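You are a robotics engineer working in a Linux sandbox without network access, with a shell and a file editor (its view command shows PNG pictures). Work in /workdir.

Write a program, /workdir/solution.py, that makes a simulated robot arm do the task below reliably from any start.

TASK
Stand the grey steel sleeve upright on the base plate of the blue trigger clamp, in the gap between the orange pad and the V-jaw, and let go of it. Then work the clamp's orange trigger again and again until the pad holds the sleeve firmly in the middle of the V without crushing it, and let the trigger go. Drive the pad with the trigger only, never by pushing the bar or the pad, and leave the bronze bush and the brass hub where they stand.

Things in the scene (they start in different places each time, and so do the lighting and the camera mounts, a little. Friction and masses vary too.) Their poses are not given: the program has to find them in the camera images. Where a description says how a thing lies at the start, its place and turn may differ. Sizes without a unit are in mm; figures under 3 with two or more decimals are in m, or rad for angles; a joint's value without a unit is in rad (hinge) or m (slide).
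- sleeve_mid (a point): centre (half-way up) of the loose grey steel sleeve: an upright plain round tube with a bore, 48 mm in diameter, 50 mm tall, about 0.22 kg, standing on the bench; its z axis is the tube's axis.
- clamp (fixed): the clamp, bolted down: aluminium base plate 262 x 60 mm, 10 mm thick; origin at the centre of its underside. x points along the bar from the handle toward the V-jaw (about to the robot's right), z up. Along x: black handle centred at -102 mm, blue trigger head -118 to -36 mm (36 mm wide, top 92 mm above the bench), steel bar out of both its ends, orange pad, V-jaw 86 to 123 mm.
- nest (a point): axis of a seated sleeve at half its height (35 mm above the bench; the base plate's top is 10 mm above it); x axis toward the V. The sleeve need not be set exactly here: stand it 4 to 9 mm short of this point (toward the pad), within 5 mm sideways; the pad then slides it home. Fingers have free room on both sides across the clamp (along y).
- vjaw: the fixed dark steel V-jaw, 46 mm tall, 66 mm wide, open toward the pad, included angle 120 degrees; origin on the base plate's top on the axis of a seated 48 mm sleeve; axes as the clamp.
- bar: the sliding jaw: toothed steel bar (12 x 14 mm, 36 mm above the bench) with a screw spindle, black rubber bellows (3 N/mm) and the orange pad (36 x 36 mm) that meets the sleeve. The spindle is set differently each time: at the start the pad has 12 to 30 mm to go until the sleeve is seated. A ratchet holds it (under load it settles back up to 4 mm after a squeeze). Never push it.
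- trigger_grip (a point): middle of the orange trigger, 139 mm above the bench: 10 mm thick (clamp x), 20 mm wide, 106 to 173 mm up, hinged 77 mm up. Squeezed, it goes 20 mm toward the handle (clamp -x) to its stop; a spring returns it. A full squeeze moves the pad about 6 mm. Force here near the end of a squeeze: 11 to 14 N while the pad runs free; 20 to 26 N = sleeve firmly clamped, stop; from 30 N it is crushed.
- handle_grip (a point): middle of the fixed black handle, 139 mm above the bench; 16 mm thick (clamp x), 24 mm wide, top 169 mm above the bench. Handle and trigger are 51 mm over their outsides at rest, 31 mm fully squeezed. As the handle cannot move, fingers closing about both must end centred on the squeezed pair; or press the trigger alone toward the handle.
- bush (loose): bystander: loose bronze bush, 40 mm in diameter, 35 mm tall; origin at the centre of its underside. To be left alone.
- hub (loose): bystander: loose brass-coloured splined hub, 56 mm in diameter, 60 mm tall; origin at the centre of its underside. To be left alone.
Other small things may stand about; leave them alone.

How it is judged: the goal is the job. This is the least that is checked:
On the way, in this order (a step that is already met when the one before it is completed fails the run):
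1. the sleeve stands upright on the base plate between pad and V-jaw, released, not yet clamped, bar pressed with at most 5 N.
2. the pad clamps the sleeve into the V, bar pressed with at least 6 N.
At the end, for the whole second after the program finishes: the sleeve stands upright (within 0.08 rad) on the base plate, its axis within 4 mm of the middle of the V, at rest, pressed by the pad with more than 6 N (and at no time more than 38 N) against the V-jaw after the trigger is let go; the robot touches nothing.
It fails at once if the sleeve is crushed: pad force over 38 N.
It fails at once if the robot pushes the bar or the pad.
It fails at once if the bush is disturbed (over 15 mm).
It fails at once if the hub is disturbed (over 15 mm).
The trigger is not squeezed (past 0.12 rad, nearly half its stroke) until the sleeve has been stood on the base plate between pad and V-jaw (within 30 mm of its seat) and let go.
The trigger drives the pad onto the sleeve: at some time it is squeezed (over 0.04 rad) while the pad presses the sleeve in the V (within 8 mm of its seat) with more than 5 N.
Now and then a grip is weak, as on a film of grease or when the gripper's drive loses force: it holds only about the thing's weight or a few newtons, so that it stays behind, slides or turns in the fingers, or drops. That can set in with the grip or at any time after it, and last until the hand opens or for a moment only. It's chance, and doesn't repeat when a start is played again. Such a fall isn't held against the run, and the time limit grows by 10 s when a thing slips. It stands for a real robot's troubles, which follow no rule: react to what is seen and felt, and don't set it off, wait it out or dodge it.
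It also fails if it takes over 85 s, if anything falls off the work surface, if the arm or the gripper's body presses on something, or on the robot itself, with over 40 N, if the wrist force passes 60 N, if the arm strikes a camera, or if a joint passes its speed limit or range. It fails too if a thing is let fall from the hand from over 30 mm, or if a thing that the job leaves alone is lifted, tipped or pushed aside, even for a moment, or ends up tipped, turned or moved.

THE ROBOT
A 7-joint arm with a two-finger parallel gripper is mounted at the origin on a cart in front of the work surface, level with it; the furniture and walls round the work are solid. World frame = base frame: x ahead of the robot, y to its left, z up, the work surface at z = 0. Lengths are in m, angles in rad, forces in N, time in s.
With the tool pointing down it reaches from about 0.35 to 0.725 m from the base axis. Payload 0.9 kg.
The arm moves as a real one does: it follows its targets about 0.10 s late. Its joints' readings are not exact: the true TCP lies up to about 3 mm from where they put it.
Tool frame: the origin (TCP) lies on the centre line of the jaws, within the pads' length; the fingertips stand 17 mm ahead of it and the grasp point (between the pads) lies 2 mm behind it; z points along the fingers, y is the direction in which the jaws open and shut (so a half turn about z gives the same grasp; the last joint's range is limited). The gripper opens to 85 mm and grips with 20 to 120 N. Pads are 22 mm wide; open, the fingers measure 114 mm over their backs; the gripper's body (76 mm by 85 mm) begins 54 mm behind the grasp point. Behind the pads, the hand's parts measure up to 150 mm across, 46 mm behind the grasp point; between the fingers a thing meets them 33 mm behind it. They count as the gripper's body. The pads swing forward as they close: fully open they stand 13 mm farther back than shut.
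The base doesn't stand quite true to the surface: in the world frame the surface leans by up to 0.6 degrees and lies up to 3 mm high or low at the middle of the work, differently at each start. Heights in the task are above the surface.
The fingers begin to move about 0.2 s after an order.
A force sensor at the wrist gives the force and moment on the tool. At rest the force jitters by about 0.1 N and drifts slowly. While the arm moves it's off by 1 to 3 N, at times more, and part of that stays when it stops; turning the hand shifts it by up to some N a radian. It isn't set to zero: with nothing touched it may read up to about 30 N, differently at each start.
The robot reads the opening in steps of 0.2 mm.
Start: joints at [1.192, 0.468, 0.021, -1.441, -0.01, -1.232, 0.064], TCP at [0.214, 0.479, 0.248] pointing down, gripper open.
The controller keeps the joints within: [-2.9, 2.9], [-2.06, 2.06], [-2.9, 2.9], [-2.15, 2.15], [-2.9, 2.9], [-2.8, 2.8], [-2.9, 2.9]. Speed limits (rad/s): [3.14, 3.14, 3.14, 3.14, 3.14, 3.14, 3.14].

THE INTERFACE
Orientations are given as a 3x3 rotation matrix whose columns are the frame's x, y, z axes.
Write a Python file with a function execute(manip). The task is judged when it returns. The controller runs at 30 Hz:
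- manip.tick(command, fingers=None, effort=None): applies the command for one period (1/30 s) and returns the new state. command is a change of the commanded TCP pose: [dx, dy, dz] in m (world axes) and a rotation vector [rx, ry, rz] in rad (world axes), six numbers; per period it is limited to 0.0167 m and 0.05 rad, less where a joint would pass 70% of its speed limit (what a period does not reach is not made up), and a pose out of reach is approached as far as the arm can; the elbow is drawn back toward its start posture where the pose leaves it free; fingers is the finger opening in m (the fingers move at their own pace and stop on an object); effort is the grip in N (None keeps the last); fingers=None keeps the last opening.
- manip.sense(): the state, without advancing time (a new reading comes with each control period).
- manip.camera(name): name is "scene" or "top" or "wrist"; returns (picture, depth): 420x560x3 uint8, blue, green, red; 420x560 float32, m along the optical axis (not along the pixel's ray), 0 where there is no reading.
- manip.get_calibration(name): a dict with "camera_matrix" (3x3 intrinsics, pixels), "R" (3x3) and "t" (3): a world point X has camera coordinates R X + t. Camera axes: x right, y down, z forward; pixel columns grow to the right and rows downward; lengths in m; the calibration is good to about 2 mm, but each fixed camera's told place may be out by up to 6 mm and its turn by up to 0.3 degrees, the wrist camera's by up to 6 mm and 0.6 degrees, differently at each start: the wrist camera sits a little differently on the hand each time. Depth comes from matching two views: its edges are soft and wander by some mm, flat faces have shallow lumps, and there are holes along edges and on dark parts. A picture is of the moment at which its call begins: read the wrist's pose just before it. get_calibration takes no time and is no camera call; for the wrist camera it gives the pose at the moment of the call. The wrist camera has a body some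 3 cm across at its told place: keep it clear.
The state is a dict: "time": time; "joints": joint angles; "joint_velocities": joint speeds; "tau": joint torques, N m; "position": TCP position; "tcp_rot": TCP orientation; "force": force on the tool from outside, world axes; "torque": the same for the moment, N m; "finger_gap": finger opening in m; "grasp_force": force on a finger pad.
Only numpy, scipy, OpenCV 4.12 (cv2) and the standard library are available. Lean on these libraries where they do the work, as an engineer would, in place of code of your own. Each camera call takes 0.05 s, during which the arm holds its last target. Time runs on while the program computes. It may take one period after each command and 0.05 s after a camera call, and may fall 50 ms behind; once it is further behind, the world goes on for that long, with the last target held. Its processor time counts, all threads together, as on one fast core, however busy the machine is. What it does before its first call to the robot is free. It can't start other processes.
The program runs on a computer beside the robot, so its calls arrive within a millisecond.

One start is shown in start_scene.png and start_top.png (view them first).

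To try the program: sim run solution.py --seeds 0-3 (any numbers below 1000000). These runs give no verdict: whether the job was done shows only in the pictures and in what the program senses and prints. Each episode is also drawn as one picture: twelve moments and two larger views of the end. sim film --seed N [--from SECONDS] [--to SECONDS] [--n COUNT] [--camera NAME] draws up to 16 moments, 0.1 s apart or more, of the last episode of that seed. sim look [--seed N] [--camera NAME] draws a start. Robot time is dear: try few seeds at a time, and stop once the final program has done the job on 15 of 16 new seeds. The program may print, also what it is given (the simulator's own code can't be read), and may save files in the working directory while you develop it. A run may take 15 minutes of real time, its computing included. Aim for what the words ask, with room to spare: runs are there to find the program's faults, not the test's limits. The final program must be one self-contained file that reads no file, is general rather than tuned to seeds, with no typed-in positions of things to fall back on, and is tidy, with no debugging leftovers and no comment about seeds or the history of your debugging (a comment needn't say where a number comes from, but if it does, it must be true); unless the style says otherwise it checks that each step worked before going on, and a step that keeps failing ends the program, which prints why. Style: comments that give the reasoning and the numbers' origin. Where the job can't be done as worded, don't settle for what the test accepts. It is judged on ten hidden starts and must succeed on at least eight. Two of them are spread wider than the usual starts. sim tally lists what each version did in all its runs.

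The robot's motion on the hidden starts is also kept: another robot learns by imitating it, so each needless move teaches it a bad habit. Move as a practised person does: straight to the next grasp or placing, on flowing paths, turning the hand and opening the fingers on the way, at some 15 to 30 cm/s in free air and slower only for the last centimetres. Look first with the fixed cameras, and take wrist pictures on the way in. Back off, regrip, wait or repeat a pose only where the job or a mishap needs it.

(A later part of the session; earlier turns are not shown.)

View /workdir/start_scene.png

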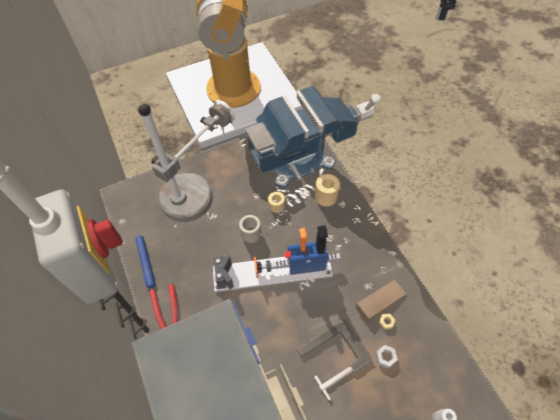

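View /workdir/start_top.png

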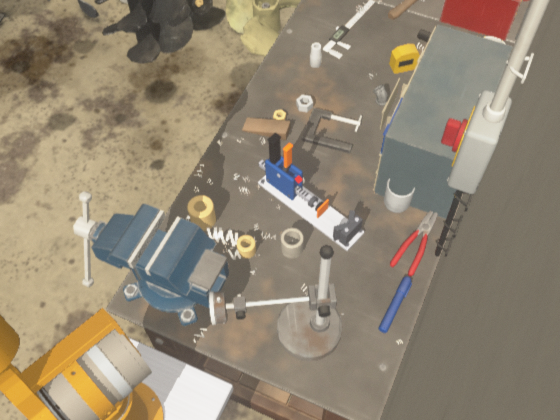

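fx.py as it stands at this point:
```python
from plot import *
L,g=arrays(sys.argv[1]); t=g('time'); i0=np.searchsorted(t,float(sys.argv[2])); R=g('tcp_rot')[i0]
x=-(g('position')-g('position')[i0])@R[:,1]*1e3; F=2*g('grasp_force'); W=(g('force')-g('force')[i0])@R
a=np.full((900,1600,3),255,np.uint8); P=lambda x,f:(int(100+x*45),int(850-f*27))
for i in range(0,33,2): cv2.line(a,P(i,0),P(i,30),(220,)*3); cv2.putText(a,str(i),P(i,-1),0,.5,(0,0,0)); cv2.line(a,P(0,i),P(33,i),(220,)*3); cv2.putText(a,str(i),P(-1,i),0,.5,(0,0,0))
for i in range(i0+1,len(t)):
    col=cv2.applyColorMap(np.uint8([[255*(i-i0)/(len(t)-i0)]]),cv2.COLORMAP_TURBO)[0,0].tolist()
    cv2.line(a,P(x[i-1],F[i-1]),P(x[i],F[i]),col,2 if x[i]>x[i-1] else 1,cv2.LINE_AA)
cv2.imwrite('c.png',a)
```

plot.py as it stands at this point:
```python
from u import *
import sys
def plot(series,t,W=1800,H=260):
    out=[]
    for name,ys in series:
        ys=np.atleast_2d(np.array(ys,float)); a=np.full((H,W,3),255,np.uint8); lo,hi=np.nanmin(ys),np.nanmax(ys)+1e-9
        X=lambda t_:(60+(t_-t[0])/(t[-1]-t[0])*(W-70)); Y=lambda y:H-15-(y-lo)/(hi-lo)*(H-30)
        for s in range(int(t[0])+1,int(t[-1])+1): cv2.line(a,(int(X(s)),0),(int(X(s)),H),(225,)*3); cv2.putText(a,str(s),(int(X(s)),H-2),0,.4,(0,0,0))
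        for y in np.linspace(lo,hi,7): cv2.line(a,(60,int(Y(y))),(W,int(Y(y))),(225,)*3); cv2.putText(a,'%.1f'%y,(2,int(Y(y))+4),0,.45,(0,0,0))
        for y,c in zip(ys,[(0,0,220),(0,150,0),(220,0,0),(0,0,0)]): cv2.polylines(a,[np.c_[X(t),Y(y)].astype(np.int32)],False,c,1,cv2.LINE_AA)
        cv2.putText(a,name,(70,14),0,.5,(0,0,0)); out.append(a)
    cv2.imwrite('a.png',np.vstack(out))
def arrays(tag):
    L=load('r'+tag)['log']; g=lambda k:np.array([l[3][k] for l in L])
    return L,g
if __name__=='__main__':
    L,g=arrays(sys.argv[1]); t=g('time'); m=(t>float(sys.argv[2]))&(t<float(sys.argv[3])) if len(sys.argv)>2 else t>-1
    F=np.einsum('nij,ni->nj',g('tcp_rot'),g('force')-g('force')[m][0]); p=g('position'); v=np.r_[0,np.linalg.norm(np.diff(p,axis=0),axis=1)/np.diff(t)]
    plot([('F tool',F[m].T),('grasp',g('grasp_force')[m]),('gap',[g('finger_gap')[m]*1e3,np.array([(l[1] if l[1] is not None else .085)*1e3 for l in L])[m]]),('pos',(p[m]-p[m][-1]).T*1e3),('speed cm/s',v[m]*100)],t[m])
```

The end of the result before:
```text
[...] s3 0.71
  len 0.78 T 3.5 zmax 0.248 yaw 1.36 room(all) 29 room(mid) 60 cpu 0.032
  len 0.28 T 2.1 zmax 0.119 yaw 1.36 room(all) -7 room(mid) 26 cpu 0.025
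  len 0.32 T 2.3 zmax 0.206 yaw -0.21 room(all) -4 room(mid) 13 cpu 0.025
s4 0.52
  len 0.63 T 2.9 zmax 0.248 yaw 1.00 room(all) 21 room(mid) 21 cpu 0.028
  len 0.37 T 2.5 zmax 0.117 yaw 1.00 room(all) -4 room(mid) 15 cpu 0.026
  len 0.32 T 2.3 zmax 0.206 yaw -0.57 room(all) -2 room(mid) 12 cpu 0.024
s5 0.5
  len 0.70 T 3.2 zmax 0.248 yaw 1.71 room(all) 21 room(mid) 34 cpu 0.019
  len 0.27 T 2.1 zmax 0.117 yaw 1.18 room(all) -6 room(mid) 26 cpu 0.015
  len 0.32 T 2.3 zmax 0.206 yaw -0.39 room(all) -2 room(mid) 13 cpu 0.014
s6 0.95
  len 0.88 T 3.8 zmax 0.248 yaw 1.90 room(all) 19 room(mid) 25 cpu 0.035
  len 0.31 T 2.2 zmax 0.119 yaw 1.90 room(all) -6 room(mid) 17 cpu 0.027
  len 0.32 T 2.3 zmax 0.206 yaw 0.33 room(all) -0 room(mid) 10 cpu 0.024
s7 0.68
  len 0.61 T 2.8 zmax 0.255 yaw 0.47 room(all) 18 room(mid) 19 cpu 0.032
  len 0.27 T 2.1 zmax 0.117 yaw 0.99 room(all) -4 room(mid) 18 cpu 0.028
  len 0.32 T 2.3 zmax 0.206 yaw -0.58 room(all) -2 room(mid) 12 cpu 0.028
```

```bash
cd /workdir; cat solution.py wrapdev.py > dev.py; sim run dev.py --seeds 6-7
```

```text
seed 6: ran (17.12 s, 0.27 s of it while the program computed)
  peaks (forces smoothed over 0.04 s; joint_speed as a share of its limit): {'wrist_N': 19.06, 'joint_speed': 0.44}
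  printed:
      sight_upright [ 0.516 -0.245  0.   ] [-1.585  4.794  0.391]
      sight_upright [ 0.516 -0.246  0.   ] [ 0.027 -0.933  0.041]
      sight_held [-2.189  0.    34.933] -0.009
      sight_held [-1.833  0.    35.155] 0.001
      sight_held [-2.142  0.    34.839] -0.008
      sight_upright rel nest [-8.136  0.266  9.548]
      sight_upright rel nest [-9.219  1.93   9.255]
    stroke 23 0.028 0.0269 10.0 [11.4 12.7 10.8 12.1 10.1 10.4]
    stroke 22 0.0269 0.0269 10.0 [11.5 11.2 12.5 11.8 11.6 11.5]
    stroke 38 0.0269 0.0269 10.0 [18.  18.  18.2 18.  18.2 18.3]
      sight_upright rel nest [-2.089  2.562  8.916]
    Sleeve clamped, with 18.3 N on the trigger.
    tag 322534
seed 7: ran (18.84 s, 0.21 s of it while the program computed)
  peaks (forces smoothed over 0.04 s; joint_speed as a share of its limit): {'wrist_N': 27.62, 'joint_speed': 0.42}
  printed:
      sight_upright None
      sight_upright [0.448 0.019 0.   ] [ 3.656 -0.957  0.007]
      sight_held [-2.697  0.    34.537] -0.003
      sight_held [-2.81   0.    34.558] -0.004
      sight_upright rel nest [-7.475  0.51   9.779]
      sight_upright rel nest [-8.915  1.647  9.014]
    stroke 21 0.0274 0.0264 13.8 [13.2 14.3 17.7 13.2 12.4 12.4]
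    stroke 21 0.0275 0.0264 13.8 [13.8 14.2 17.1 13.9 12.1 13. ]
    stroke 21 0.0268 0.0264 13.8 [14.3 15.3 17.9 14.6 15.1 15.3]
    stroke 35 0.0266 0.0264 13.8 [21.2 21.3 21.4 21.6 21.6 21.8]
    stroke 43 0.0173 0.0264 13.8 [21.8 21.7 22.  21.8 22.1 23.3]
      sight_upright rel nest [-0.592  1.265  8.879]
    Sleeve clamped, with 22.7 N on the trigger.
    tag 108665
seed 6 drawn, picture: /workdir/pics/film_14_6.png
seed 7 drawn, picture: /workdir/pics/film_14_7.png
2 run
```

```bash
cd /workdir; ls data pics; python3 fx.py 322534 10.3; cp c.png b.png; python3 fx.py 108665 9.0; python3 plot.py 108665; python3 -c "
import cv2,numpy as np
cv2.imwrite('c.png',cv2.resize(np.vstack([cv2.imread('b.png'),cv2.imread('c.png')]),None,fx=.8,fy=.8,interpolation=3))"
```

View /workdir/c.png

View /workdir/a.png

```text
data:
e5.pkl
r108665.pkl
r109965.pkl
r143139.pkl
r322534.pkl
s0.pkl
s1.pkl
s2.pkl
s3.pkl
s4.pkl
s5.pkl
s6.pkl
s7.pkl

pics:
film_10_5.png
film_11_0.png
film_12_3.png
film_14_6.png
film_14_7.png
film_9_1.png
look_1.png
```

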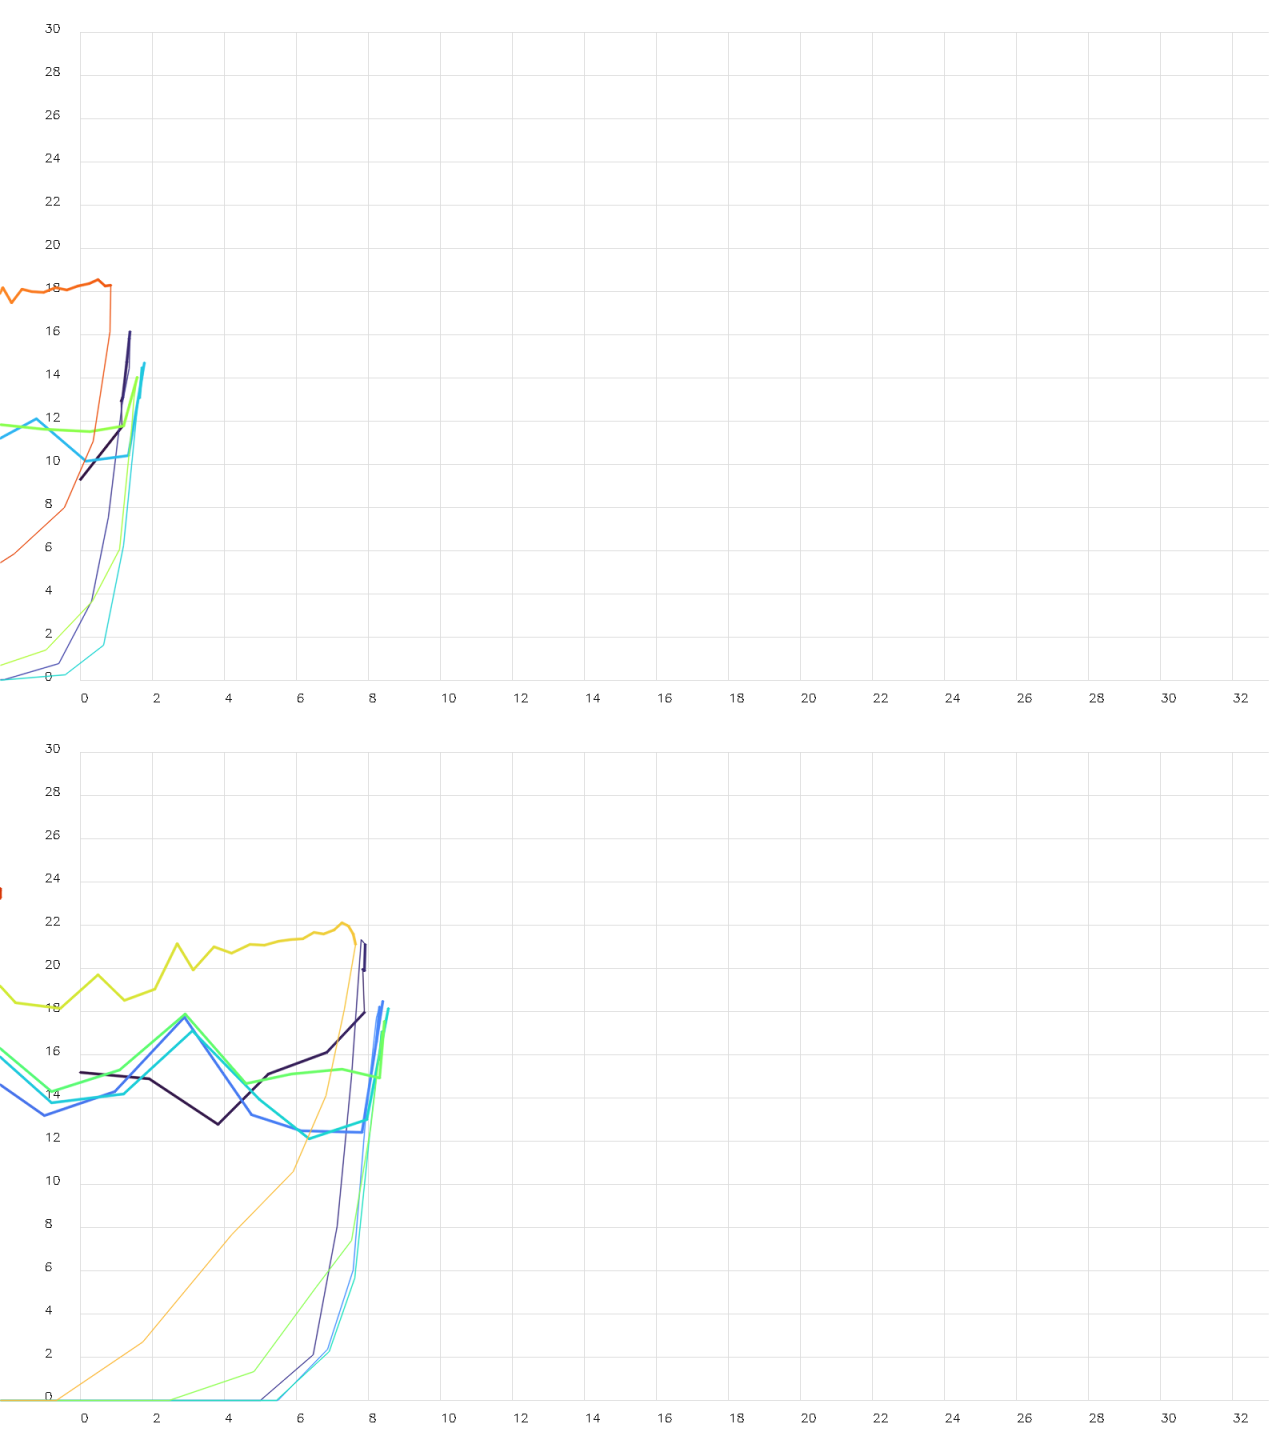

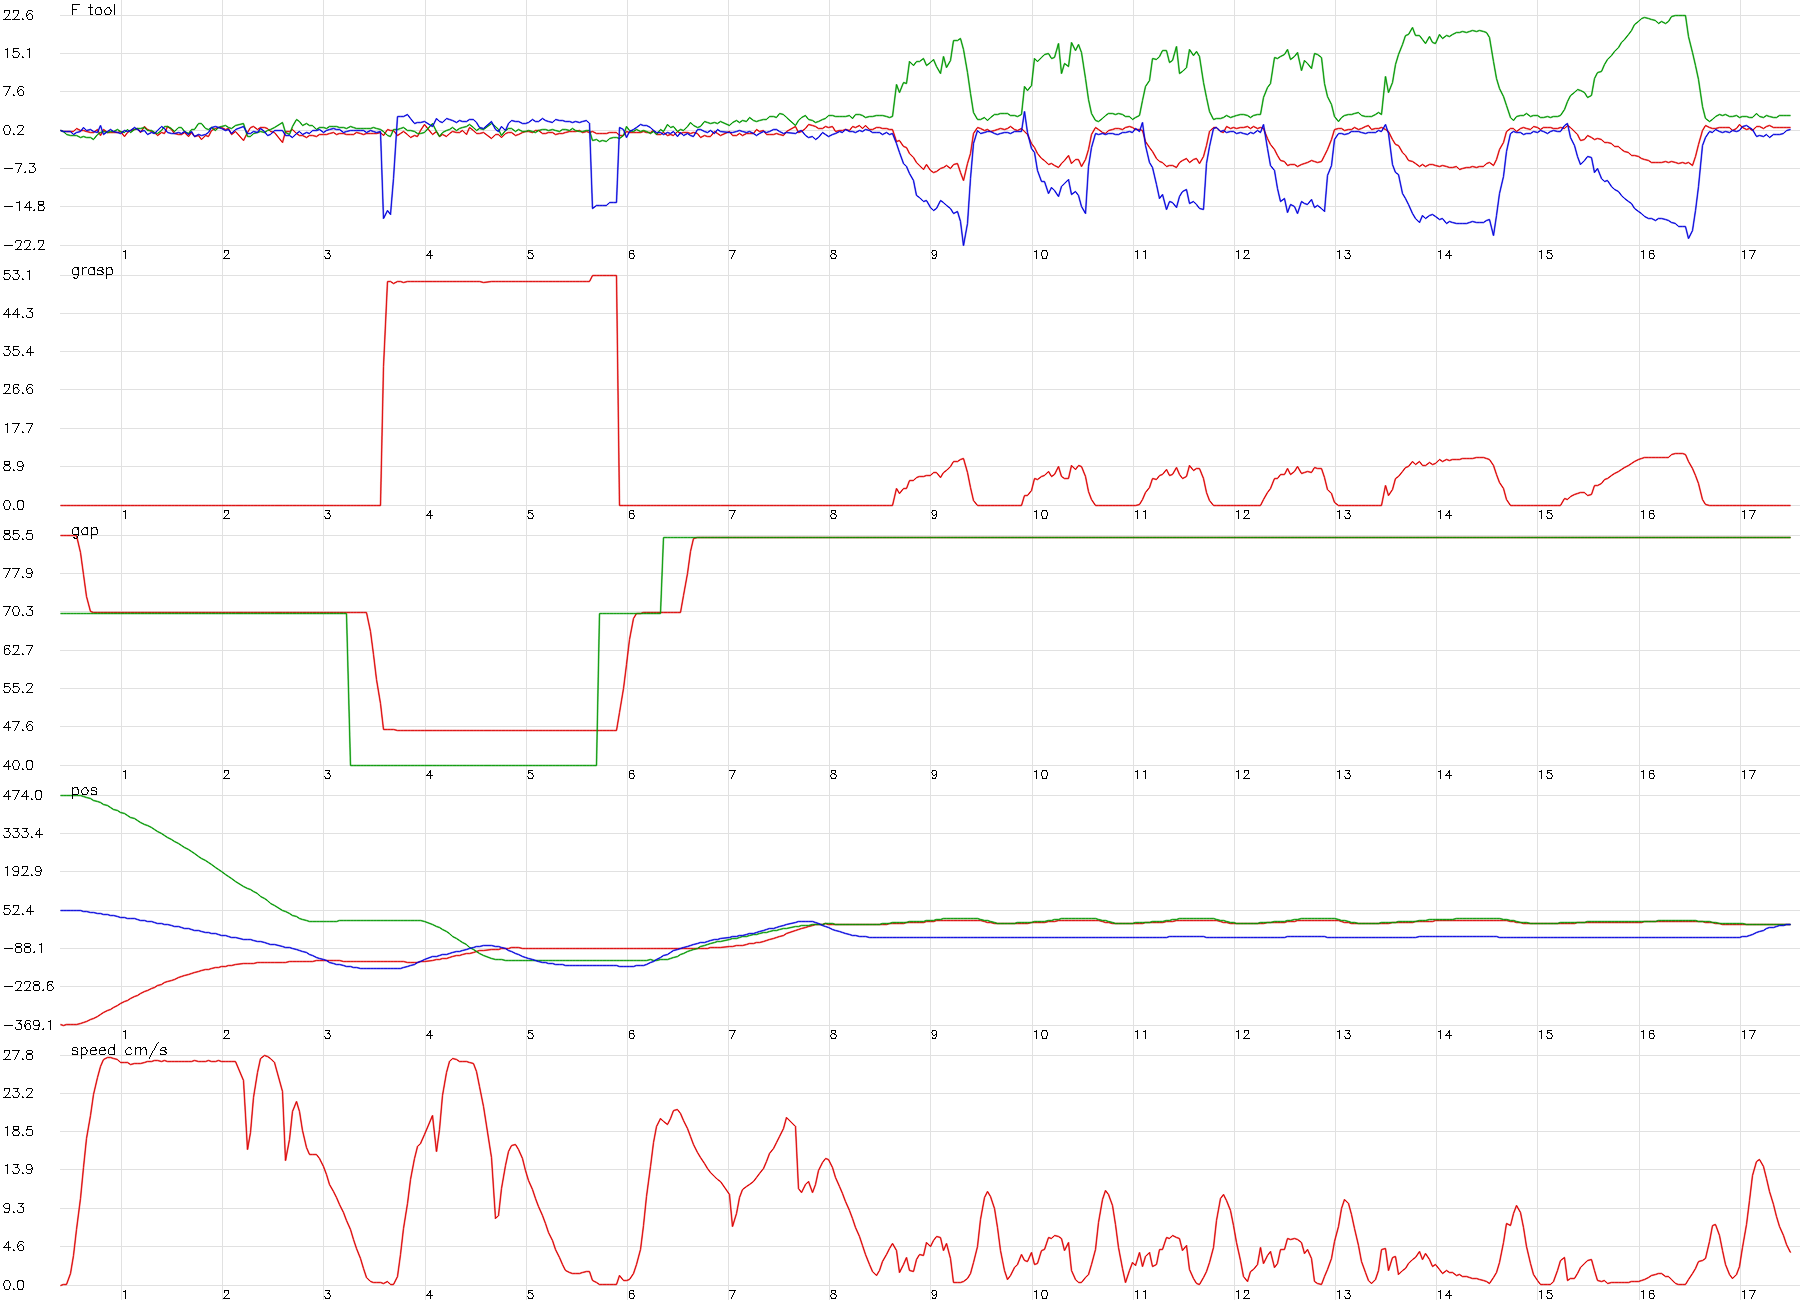

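```bash
cd /workdir; cat > st.py <<'E'
from plot import *
np.set_printoptions(precision=1,suppress=True,linewidth=160)
L,g=arrays(sys.argv[1]); t=g('time'); F=2*g('grasp_force'); gap=g('finger_gap')
i1=np.flatnonzero((gap>.084)&(F>.5)&(t>5))[0]; i0=i1-3
R=g('tcp_rot'); y=R[i0][:,1].copy(); y[2]=0; y/=np.linalg.norm(y); C=np.c_[y,np.cross([0,0,1],y),[0,0,1]]
tip=(g('position')+R@[0,.0427,.004]); tip=(tip-tip[i0])@C*1e3; W=(g('force')-g('force')[i0])@C
cmd=np.cumsum([l[0][:3] for l in L],0); cmd=(cmd-cmd[i0-4])@C*1e3
from scipy.spatial.transform import Rotation as Ro
rot=Ro.from_matrix(R@R[i0].T).as_rotvec()@C*1e3
if len(sys.argv)>2:
  for i in np.flatnonzero((t>float(sys.argv[2]))&(t<float(sys.argv[3])))[::int(sys.argv[4])]: print('%.2f'%t[i],'cmd',cmd[i],'tip',tip[i],'rot',rot[i],'W',W[i],'F %.1f'%F[i])
a=np.full((900,1600,3),255,np.uint8); P=lambda x,f:(int(100+x*45),int(850-f*27)); x=-tip[:,0]
for i in range(0,33,2): cv2.line(a,P(i,0),P(i,30),(220,)*3); cv2.putText(a,str(i),P(i,-1),0,.6,(0,0,0)); cv2.line(a,P(0,i),P(33,i),(220,)*3); cv2.putText(a,str(i),P(-1,i),0,.6,(0,0,0))
for i in range(i0+1,len(t)):
    col=cv2.applyColorMap(np.uint8([[255*(i-i0)/(len(t)-i0)]]),cv2.COLORMAP_TURBO)[0,0].tolist()
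    cv2.line(a,P(x[i-1],F[i-1]),P(x[i],F[i]),col,3 if x[i]>x[i-1] else 1,cv2.LINE_AA)
cv2.putText(a,sys.argv[1],(120,60),0,1.2,(0,0,0),2)
cv2.imwrite(f'data/fx{sys.argv[1]}.png',cv2.resize(a,None,fx=.6,fy=.6,interpolation=3))
E
python3 st.py 108665 8.5 9.5 1; python3 st.py 108665 13.3 16.7 3; echo; python3 st.py 322534 9.6 10.6 2; python3 st.py 322534 13 14.8 3
```

```text
8.53 cmd [-5. -0.  0.] tip [1.2 0.4 0.3] rot [0.6 0.3 0.3] W [0.2 0.  0.4] F 0.0
8.56 cmd [-6.7 -0.   0. ] tip [0. 0. 0.] rot [0. 0. 0.] W [0. 0. 0.] F 0.0
8.59 cmd [-8.3 -0.   0. ] tip [-1.5  0.  -0.1] rot [ 0.1  0.1 -0.3] W [-0.1 -0.2  0.3] F 0.0
8.62 cmd [-10.  -0.   0.] tip [-3.1  0.4 -0.1] rot [ 0.7  0.6 -0.6] W [-0.  -0.1  0.1] F 0.0
8.66 cmd [-11.7  -0.    0. ] tip [-4.5  0.7 -0.1] rot [ 1.1  0.2 -1.4] W [ 6.5 -2.5  1.4] F 7.6
8.69 cmd [-13.3  -0.    0. ] tip [-4.9  0.7 -0. ] rot [ 0.3 -2.4 -1.1] W [ 5.2 -2.3  3.3] F 5.5
8.72 cmd [-15.  -0.   0.] tip [-5.7  0.7  0.1] rot [-0.3 -3.6 -2.4] W [ 7.2 -3.5  5.2] F 7.4
8.76 cmd [-16.7  -0.    0. ] tip [-6.8  0.8  0.3] rot [-0.6 -4.2 -3.1] W [ 7.1 -3.7  5.7] F 7.6
8.79 cmd [-18.3  -0.    0. ] tip [-7.4  0.8  0.4] rot [-1.4 -6.2 -3.8] W [11.5 -4.9  6.6] F 11.5
8.82 cmd [-20.  -0.   0.] tip [-7.9  0.8  0.4] rot [-1.8 -8.1 -4.4] W [11.  -5.7  8.2] F 11.2
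8.86 cmd [-21.7  -0.    0. ] tip [-8.9  0.9  0.6] rot [-2.3 -8.8 -5.5] W [12.  -6.7 10.9] F 12.6
8.89 cmd [-23.3  -0.    0. ] tip [-10.1   0.9   0.8] rot [-2.7 -9.2 -6.3] W [12.1 -7.3 11.3] F 13.2
8.93 cmd [-25.  -0.   0.] tip [-11.3   0.9   0.9] rot [-3.  -9.8 -6.7] W [12.8 -8.  12. ] F 13.3
8.96 cmd [-26.7  -0.    0. ] tip [-13.   1.   1.] rot [-2.7 -9.3 -7. ] W [11.4 -7.  12. ] F 13.5
8.99 cmd [-28.3  -0.    0. ] tip [-14.6   1.    1.2] rot [-2.8 -9.4 -7.1] W [12.  -8.2 13.2] F 13.8
9.03 cmd [-30.  -0.   0.] tip [-16.4   1.1   1.3] rot [-2.7 -9.1 -7.2] W [12.8 -8.7 13.8] F 15.2
9.06 cmd [-31.5  -0.    0. ] tip [-18.3   1.1   1.4] rot [-2.5 -8.5 -7.1] W [11.4 -8.5 13.5] F 14.9
9.09 cmd [-32.5  -0.    0. ] tip [-20.2   1.1   1.4] rot [-2.4 -8.  -6.9] W [ 9.9 -7.9 12.1] F 12.7
9.12 cmd [-33.2  -0.1   0. ] tip [-21.6   1.1   1.4] rot [-2.4 -8.6 -6.5] W [13.1 -7.6 12.2] F 15.1
9.16 cmd [-33.7  -0.1   0. ] tip [-23.3   1.1   1.4] rot [-2.3 -7.9 -6.1] W [11.2 -7.2 13. ] F 16.1
9.19 cmd [-34.   -0.1   0. ] tip [-24.3   1.1   1.3] rot [-2.1 -8.2 -5.7] W [12.5 -7.7 13.4] F 17.9
9.22 cmd [-33.4  -0.1   0. ] tip [-24.3   1.    1.3] rot [ -2.2 -10.5  -4.9] W [16.6 -7.1 13.9] F 19.9
9.26 cmd [-31.9  -0.    0. ] tip [-24.3   1.    1.3] rot [ -1.7 -12.1  -4. ] W [16.5 -6.9 13.6] F 19.9
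9.29 cmd [-29.6  -0.    0. ] tip [-24.4   1.1   1.3] rot [ -1.7 -12.8  -3.5] W [17.  -8.6 15.6] F 21.1
9.32 cmd [-26.7  -0.    0. ] tip [-24.3   1.1   1.2] rot [ -2.2 -12.6  -3.4] W [ 15.4 -10.1  20.3] F 21.3
9.36 cmd [-23.3  -0.    0. ] tip [-24.    1.1   1.1] rot [ -2.7 -11.2  -3.4] W [10.4 -6.7 16.6] F 15.0
9.39 cmd [-19.7  -0.    0. ] tip [-23.6   1.4   0.9] rot [-1.4 -8.3 -1.6] W [ 5.6 -4.9  8.3] F 8.0
9.43 cmd [-16.  -0.   0.] tip [-23.    2.    0.2] rot [ 1.3 -4.7  0.7] W [ 1.  -1.   2.1] F 2.1
9.46 cmd [-12.3  -0.    0. ] tip [-21.7   2.3  -0.5] rot [ 3.  -2.   2.5] W [-0.7  0.3 -0.4] F 0.0
9.49 cmd [-9. -0.  0.] tip [-19.1   2.   -1. ] rot [ 2.6 -1.2  3.7] W [-0.7 -0.1  0.2] F 0.0
13.32 cmd [-3.7 -0.   0. ] tip [-1.1  1.2  0.7] rot [2.4 1.3 1.2] W [0.  0.5 0. ] F 0.0
13.43 cmd [-9. -0.  0.] tip [-1.9  0.9  0.8] rot [ 1.8  2.1 -1.7] W [ 0.7 -0.1 -0.5] F 0.0
13.53 cmd [-14.3  -0.    0. ] tip [-5.3  1.1  1.7] rot [ 2.5  1.  -3.2] W [ 4.7 -0.6 -0.4] F 4.4
13.62 cmd [-19.6  -0.    0. ] tip [-7.9  1.2  2.1] rot [ 0.7 -5.2 -4. ] W [13.  -3.4  6.6] F 13.4
13.72 cmd [-24.  -0.   0.] tip [-9.9  1.3  2.3] rot [ -0.9 -10.6  -6.6] W [17.5 -6.4 12.1] F 17.9
13.82 cmd [-26.3  -0.    0. ] tip [-13.4   1.3   2.7] rot [ -1.1 -11.2  -7.4] W [17.6 -7.5 15.7] F 20.2
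13.93 cmd [-28.7  -0.    0. ] tip [-16.7   1.3   3. ] rot [-0.5 -9.4 -7.1] W [17.4 -7.1 14.3] F 19.7
14.03 cmd [-30.9  -0.    0. ] tip [-18.9   1.3   3.1] rot [-0.5 -9.9 -7. ] W [17.7 -7.5 15. ] F 21.1
14.12 cmd [-32.2  -0.    0. ] tip [-20.4   1.3   3.1] rot [ -0.8 -10.9  -7.3] W [17.4 -7.7 15.4] F 20.7
14.22 cmd [-33.3  -0.1   0. ] tip [-21.7   1.3   3.1] rot [ -0.9 -11.1  -7.4] W [18.2 -8.  15.6] F 21.2
14.32 cmd [-34.3  -0.1   0. ] tip [-22.7   1.3   3.1] rot [ -1.  -11.3  -7.5] W [18.4 -7.7 15.6] F 21.6
14.43 cmd [-34.4  -0.1   0. ] tip [-23.5   1.3   3.1] rot [ -1.1 -11.7  -7.6] W [18.6 -7.6 15.4] F 22.1
14.53 cmd [-27.4  -0.    0. ] tip [-23.9   1.3   3. ] rot [ -1.  -11.5  -6.6] W [17.2 -6.7 15.1] F 21.1
14.62 cmd [-16.4  -0.    0. ] tip [-22.2   1.7   2.4] rot [ 1.7 -7.   0.4] W [ 6.9 -4.  11.1] F 10.6
14.72 cmd [-6.2 -0.   0. ] tip [-15.8   1.9   1.1] rot [4.2 0.1 3.1] W [-0.2  0.1  0.1] F 0.0
14.82 cmd [-1.7 -0.   0. ] tip [-7.   0.8  0.1] rot [1.6 0.7 3.8] W [0.2 0.1 0. ] F 0.0
14.93 cmd [-1.7 -0.   0. ] tip [-2.3  0.7  0.3] rot [1.4 1.  2.7] W [ 0.1 -0.1  0.2] F 0.0
15.03 cmd [-3.7 -0.   0. ] tip [-1.8  0.9  0.5] rot [1.9 1.4 2.3] W [-0.3 -0.1 -0.4] F 0.0
15.12 cmd [-5.7 -0.   0. ] tip [-1.8  0.8  0.5] rot [ 1.6  1.4 -0. ] W [-0.2  0.2 -0.3] F 0.0
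15.22 cmd [-7.7 -0.   0. ] tip [-3.3  1.2  1.2] rot [ 2.8  3.4 -2.6] W [ 0.2  0.3 -0.2] F 0.0
15.32 cmd [-9.7 -0.   0. ] tip [-4.7  1.3  1.6] rot [ 3.1  1.8 -2.5] W [4.1 0.2 0.4] F 4.1
15.43 cmd [-11.7  -0.    0. ] tip [-6.1  1.4  1.8] rot [ 2.3 -0.4 -2.6] W [ 5.8 -2.3  5.5] F 5.9
15.53 cmd [-13.7  -0.    0. ] tip [-9.   1.5  2. ] rot [ 3.2  1.1 -1.9] W [ 4.6 -1.8  4.3] F 4.7
15.62 cmd [-15.7  -0.    0. ] tip [-9.5  1.6  2. ] rot [ 2.6 -2.6 -1.6] W [ 9.8 -2.2  7.8] F 10.1
15.72 cmd [-17.7  -0.    0. ] tip [-9.8  1.6  2. ] rot [ 1.6 -5.6 -2.7] W [13.  -3.   8.9] F 13.4
15.82 cmd [-19.7  -0.    0. ] tip [-10.1   1.6   2. ] rot [ 0.7 -8.4 -3.9] W [15.8 -4.1 10.4] F 16.4
15.93 cmd [-21.7  -0.    0. ] tip [-10.4   1.6   2.1] rot [ -0.2 -11.3  -5. ] W [18.3 -5.3 11.8] F 19.3
16.02 cmd [-23.2  -0.    0. ] tip [-10.8   1.6   2.1] rot [ -1.  -13.9  -6. ] W [20.6 -6.  13.6] F 21.6
16.12 cmd [-24.2  -0.    0. ] tip [-11.7   1.6   2.2] rot [ -1.3 -14.6  -6.9] W [20.6 -6.7 14.5] F 21.9
16.23 cmd [-25.2  -0.    0. ] tip [-13.    1.6   2.4] rot [ -1.1 -14.   -6.8] W [20.3 -6.6 14.6] F 22.0
16.32 cmd [-26.2  -0.    0. ] tip [-14.    1.6   2.5] rot [ -1.1 -14.2  -6.7] W [21.3 -6.6 15.2] F 23.3
16.43 cmd [-22.4  -0.    0. ] tip [-14.    1.6   2.5] rot [ -1.3 -15.3  -6.7] W [21.5 -6.7 16. ] F 23.6
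16.52 cmd [-13.7  -0.    0. ] tip [-13.4   1.7   2.2] rot [ -0.9 -14.6  -2.3] W [14.5 -7.2 17.6] F 17.0
16.62 cmd [-4.4 -0.   0. ] tip [-11.    2.1   1.1] rot [ 2.9 -5.   2.7] W [ 2.3 -0.4  2.3] F 2.7

9.63 cmd [-1.7 -0.   0. ] tip [2.3 0.6 1.6] rot [3.  0.4 2.4] W [0.4 0.5 0.5] F 0.0
9.70 cmd [-5. -0.  0.] tip [0.9 0.3 0.5] rot [1.  0.  1.1] W [0.2 0.6 0.2] F 0.0
9.77 cmd [-8.3 -0.   0. ] tip [-1.1 -0.2 -0.3] rot [-0.6 -0.1 -0.7] W [0.4 0.3 0.1] F 0.0
9.83 cmd [-11.7  -0.    0. ] tip [-4.2 -0.4 -0.1] rot [-0.6 -0.3 -1. ] W [0.  0.2 0.1] F 1.4
9.90 cmd [-15.  -0.   0.] tip [-5.9 -0.4  0.3] rot [ 0.6 -3.9 -0.6] W [ 5.3  0.9 -1.9] F 5.7
9.97 cmd [-18.3  -0.1   0. ] tip [-9.2 -0.4  0.9] rot [ 1.2 -3.9 -1.2] W [ 4.8 -0.4  0.7] F 5.5
10.03 cmd [-21.7  -0.1   0. ] tip [-10.9  -0.4   1.2] rot [ 1.9 -7.4 -0.8] W [ 9.9  0.7 -2.2] F 9.2
10.10 cmd [-25.   -0.1   0. ] tip [-13.4  -0.4   1.5] rot [ 2.3 -8.1 -2.1] W [11.8 -0.5  0.1] F 11.4
10.17 cmd [-28.3  -0.1   0. ] tip [-16.6  -0.4   1.7] rot [ 2.4 -8.2 -2.6] W [11.9 -0.9  2. ] F 11.6
10.23 cmd [-30.7  -0.1   0. ] tip [-19.9  -0.4   1.8] rot [ 2.4 -8.1 -2.5] W [ 9.8 -0.9  1.7] F 9.5
10.30 cmd [-31.8  -0.1   0. ] tip [-23.1  -0.4   1.8] rot [ 2.3 -7.1 -2. ] W [ 9.1 -0.7  1.3] F 9.3
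10.37 cmd [-32.4  -0.1   0. ] tip [-24.3  -0.4   1.8] rot [ 2.2 -8.8 -0.9] W [13.9 -1.4 -0.5] F 12.9
10.43 cmd [-33.1  -0.1   0. ] tip [-24.4  -0.4   1.8] rot [  2.4 -11.   -0.6] W [16.1 -0.9 -1. ] F 14.7
10.50 cmd [-31.1  -0.1   0. ] tip [-24.5  -0.4   1.8] rot [  2.4 -12.9   0.4] W [17.6 -0.5 -1.6] F 16.1
10.57 cmd [-26.   -0.1   0. ] tip [-24.3  -0.4   1.7] rot [  2.4 -11.8   0.3] W [13.6 -1.9  0.8] F 12.7
13.03 cmd [-25.4  -0.1   0. ] tip [-24.5   0.7   2.6] rot [ 2.2 -8.5  0.1] W [ 8.8 -3.4 10. ] F 11.7
13.13 cmd [-15.2  -0.    0. ] tip [-22.1   1.    2.2] rot [ 3.9 -5.4  6.1] W [0.3 0.7 1.9] F 1.4
13.23 cmd [-5.9 -0.   0. ] tip [-14.7   0.1   1.8] rot [ 3.  -2.   7.2] W [-0.1  0.6  0.4] F 0.0
13.33 cmd [-1.7 -0.   0. ] tip [-5.2 -0.   1.7] rot [ 3.  -1.   3.3] W [1.  0.4 0.1] F 0.0
13.43 cmd [-2.4 -0.   0. ] tip [-0.9  0.1  1.5] rot [ 3.1 -0.   0.3] W [0.2 0.1 0.2] F 0.0
13.53 cmd [-7.2 -0.   0. ] tip [-1.5  0.3  1.4] rot [2.9 0.6 1. ] W [0.1 0.4 0.1] F 0.0
13.63 cmd [-12.5  -0.    0. ] tip [-4.7  0.8  1.3] rot [ 1.3 -0.2 -0.1] W [ 5.3 -0.4  3. ] F 7.3
13.73 cmd [-17.7  -0.1   0. ] tip [-7.2  0.8  1.7] rot [ 1.5 -5.5 -0.1] W [ 8.5 -1.6  8. ] F 9.1
13.83 cmd [-21.6  -0.1   0. ] tip [-9.6  0.8  2.2] rot [  2.8 -10.1  -1.2] W [13.8 -1.6  7.6] F 13.9
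13.93 cmd [-24.5  -0.1   0. ] tip [-12.8   0.8   2.6] rot [  3.2 -10.3  -2.5] W [12.6 -2.2  9.4] F 13.8
14.03 cmd [-27.3  -0.1   0. ] tip [-15.5   0.8   2.8] rot [  3.3 -10.7  -2.9] W [13.8 -2.7 10.6] F 15.4
14.13 cmd [-29.1  -0.1   0. ] tip [-17.6   0.8   2.9] rot [  3.5 -11.4  -3.1] W [14.4 -2.8 10.9] F 16.5
14.23 cmd [-30.5  -0.1   0. ] tip [-19.2   0.8   3. ] rot [  3.6 -11.9  -3.3] W [15.5 -2.6 10.5] F 17.5
14.33 cmd [-31.7  -0.1   0. ] tip [-20.5   0.8   3. ] rot [  3.6 -12.   -3.4] W [15.  -2.4 10.2] F 17.0
14.43 cmd [-32.8  -0.1   0. ] tip [-21.3   0.7   3. ] rot [  3.6 -12.5  -3.6] W [16.  -2.3  9.9] F 18.1
14.53 cmd [-33.8  -0.1   0. ] tip [-22.3   0.7   3. ] rot [  3.6 -12.6  -3.8] W [16.4 -2.6  9.8] F 18.2
14.63 cmd [-34.8  -0.1   0. ] tip [-23.2   0.7   2.9] rot [  3.6 -12.7  -3.8] W [16.3 -2.3  9.6] F 18.3
14.73 cmd [-29.8  -0.1   0. ] tip [-23.8   0.7   2.9] rot [  3.6 -12.7  -3.2] W [16.4 -3.  10. ] F 18.3
```

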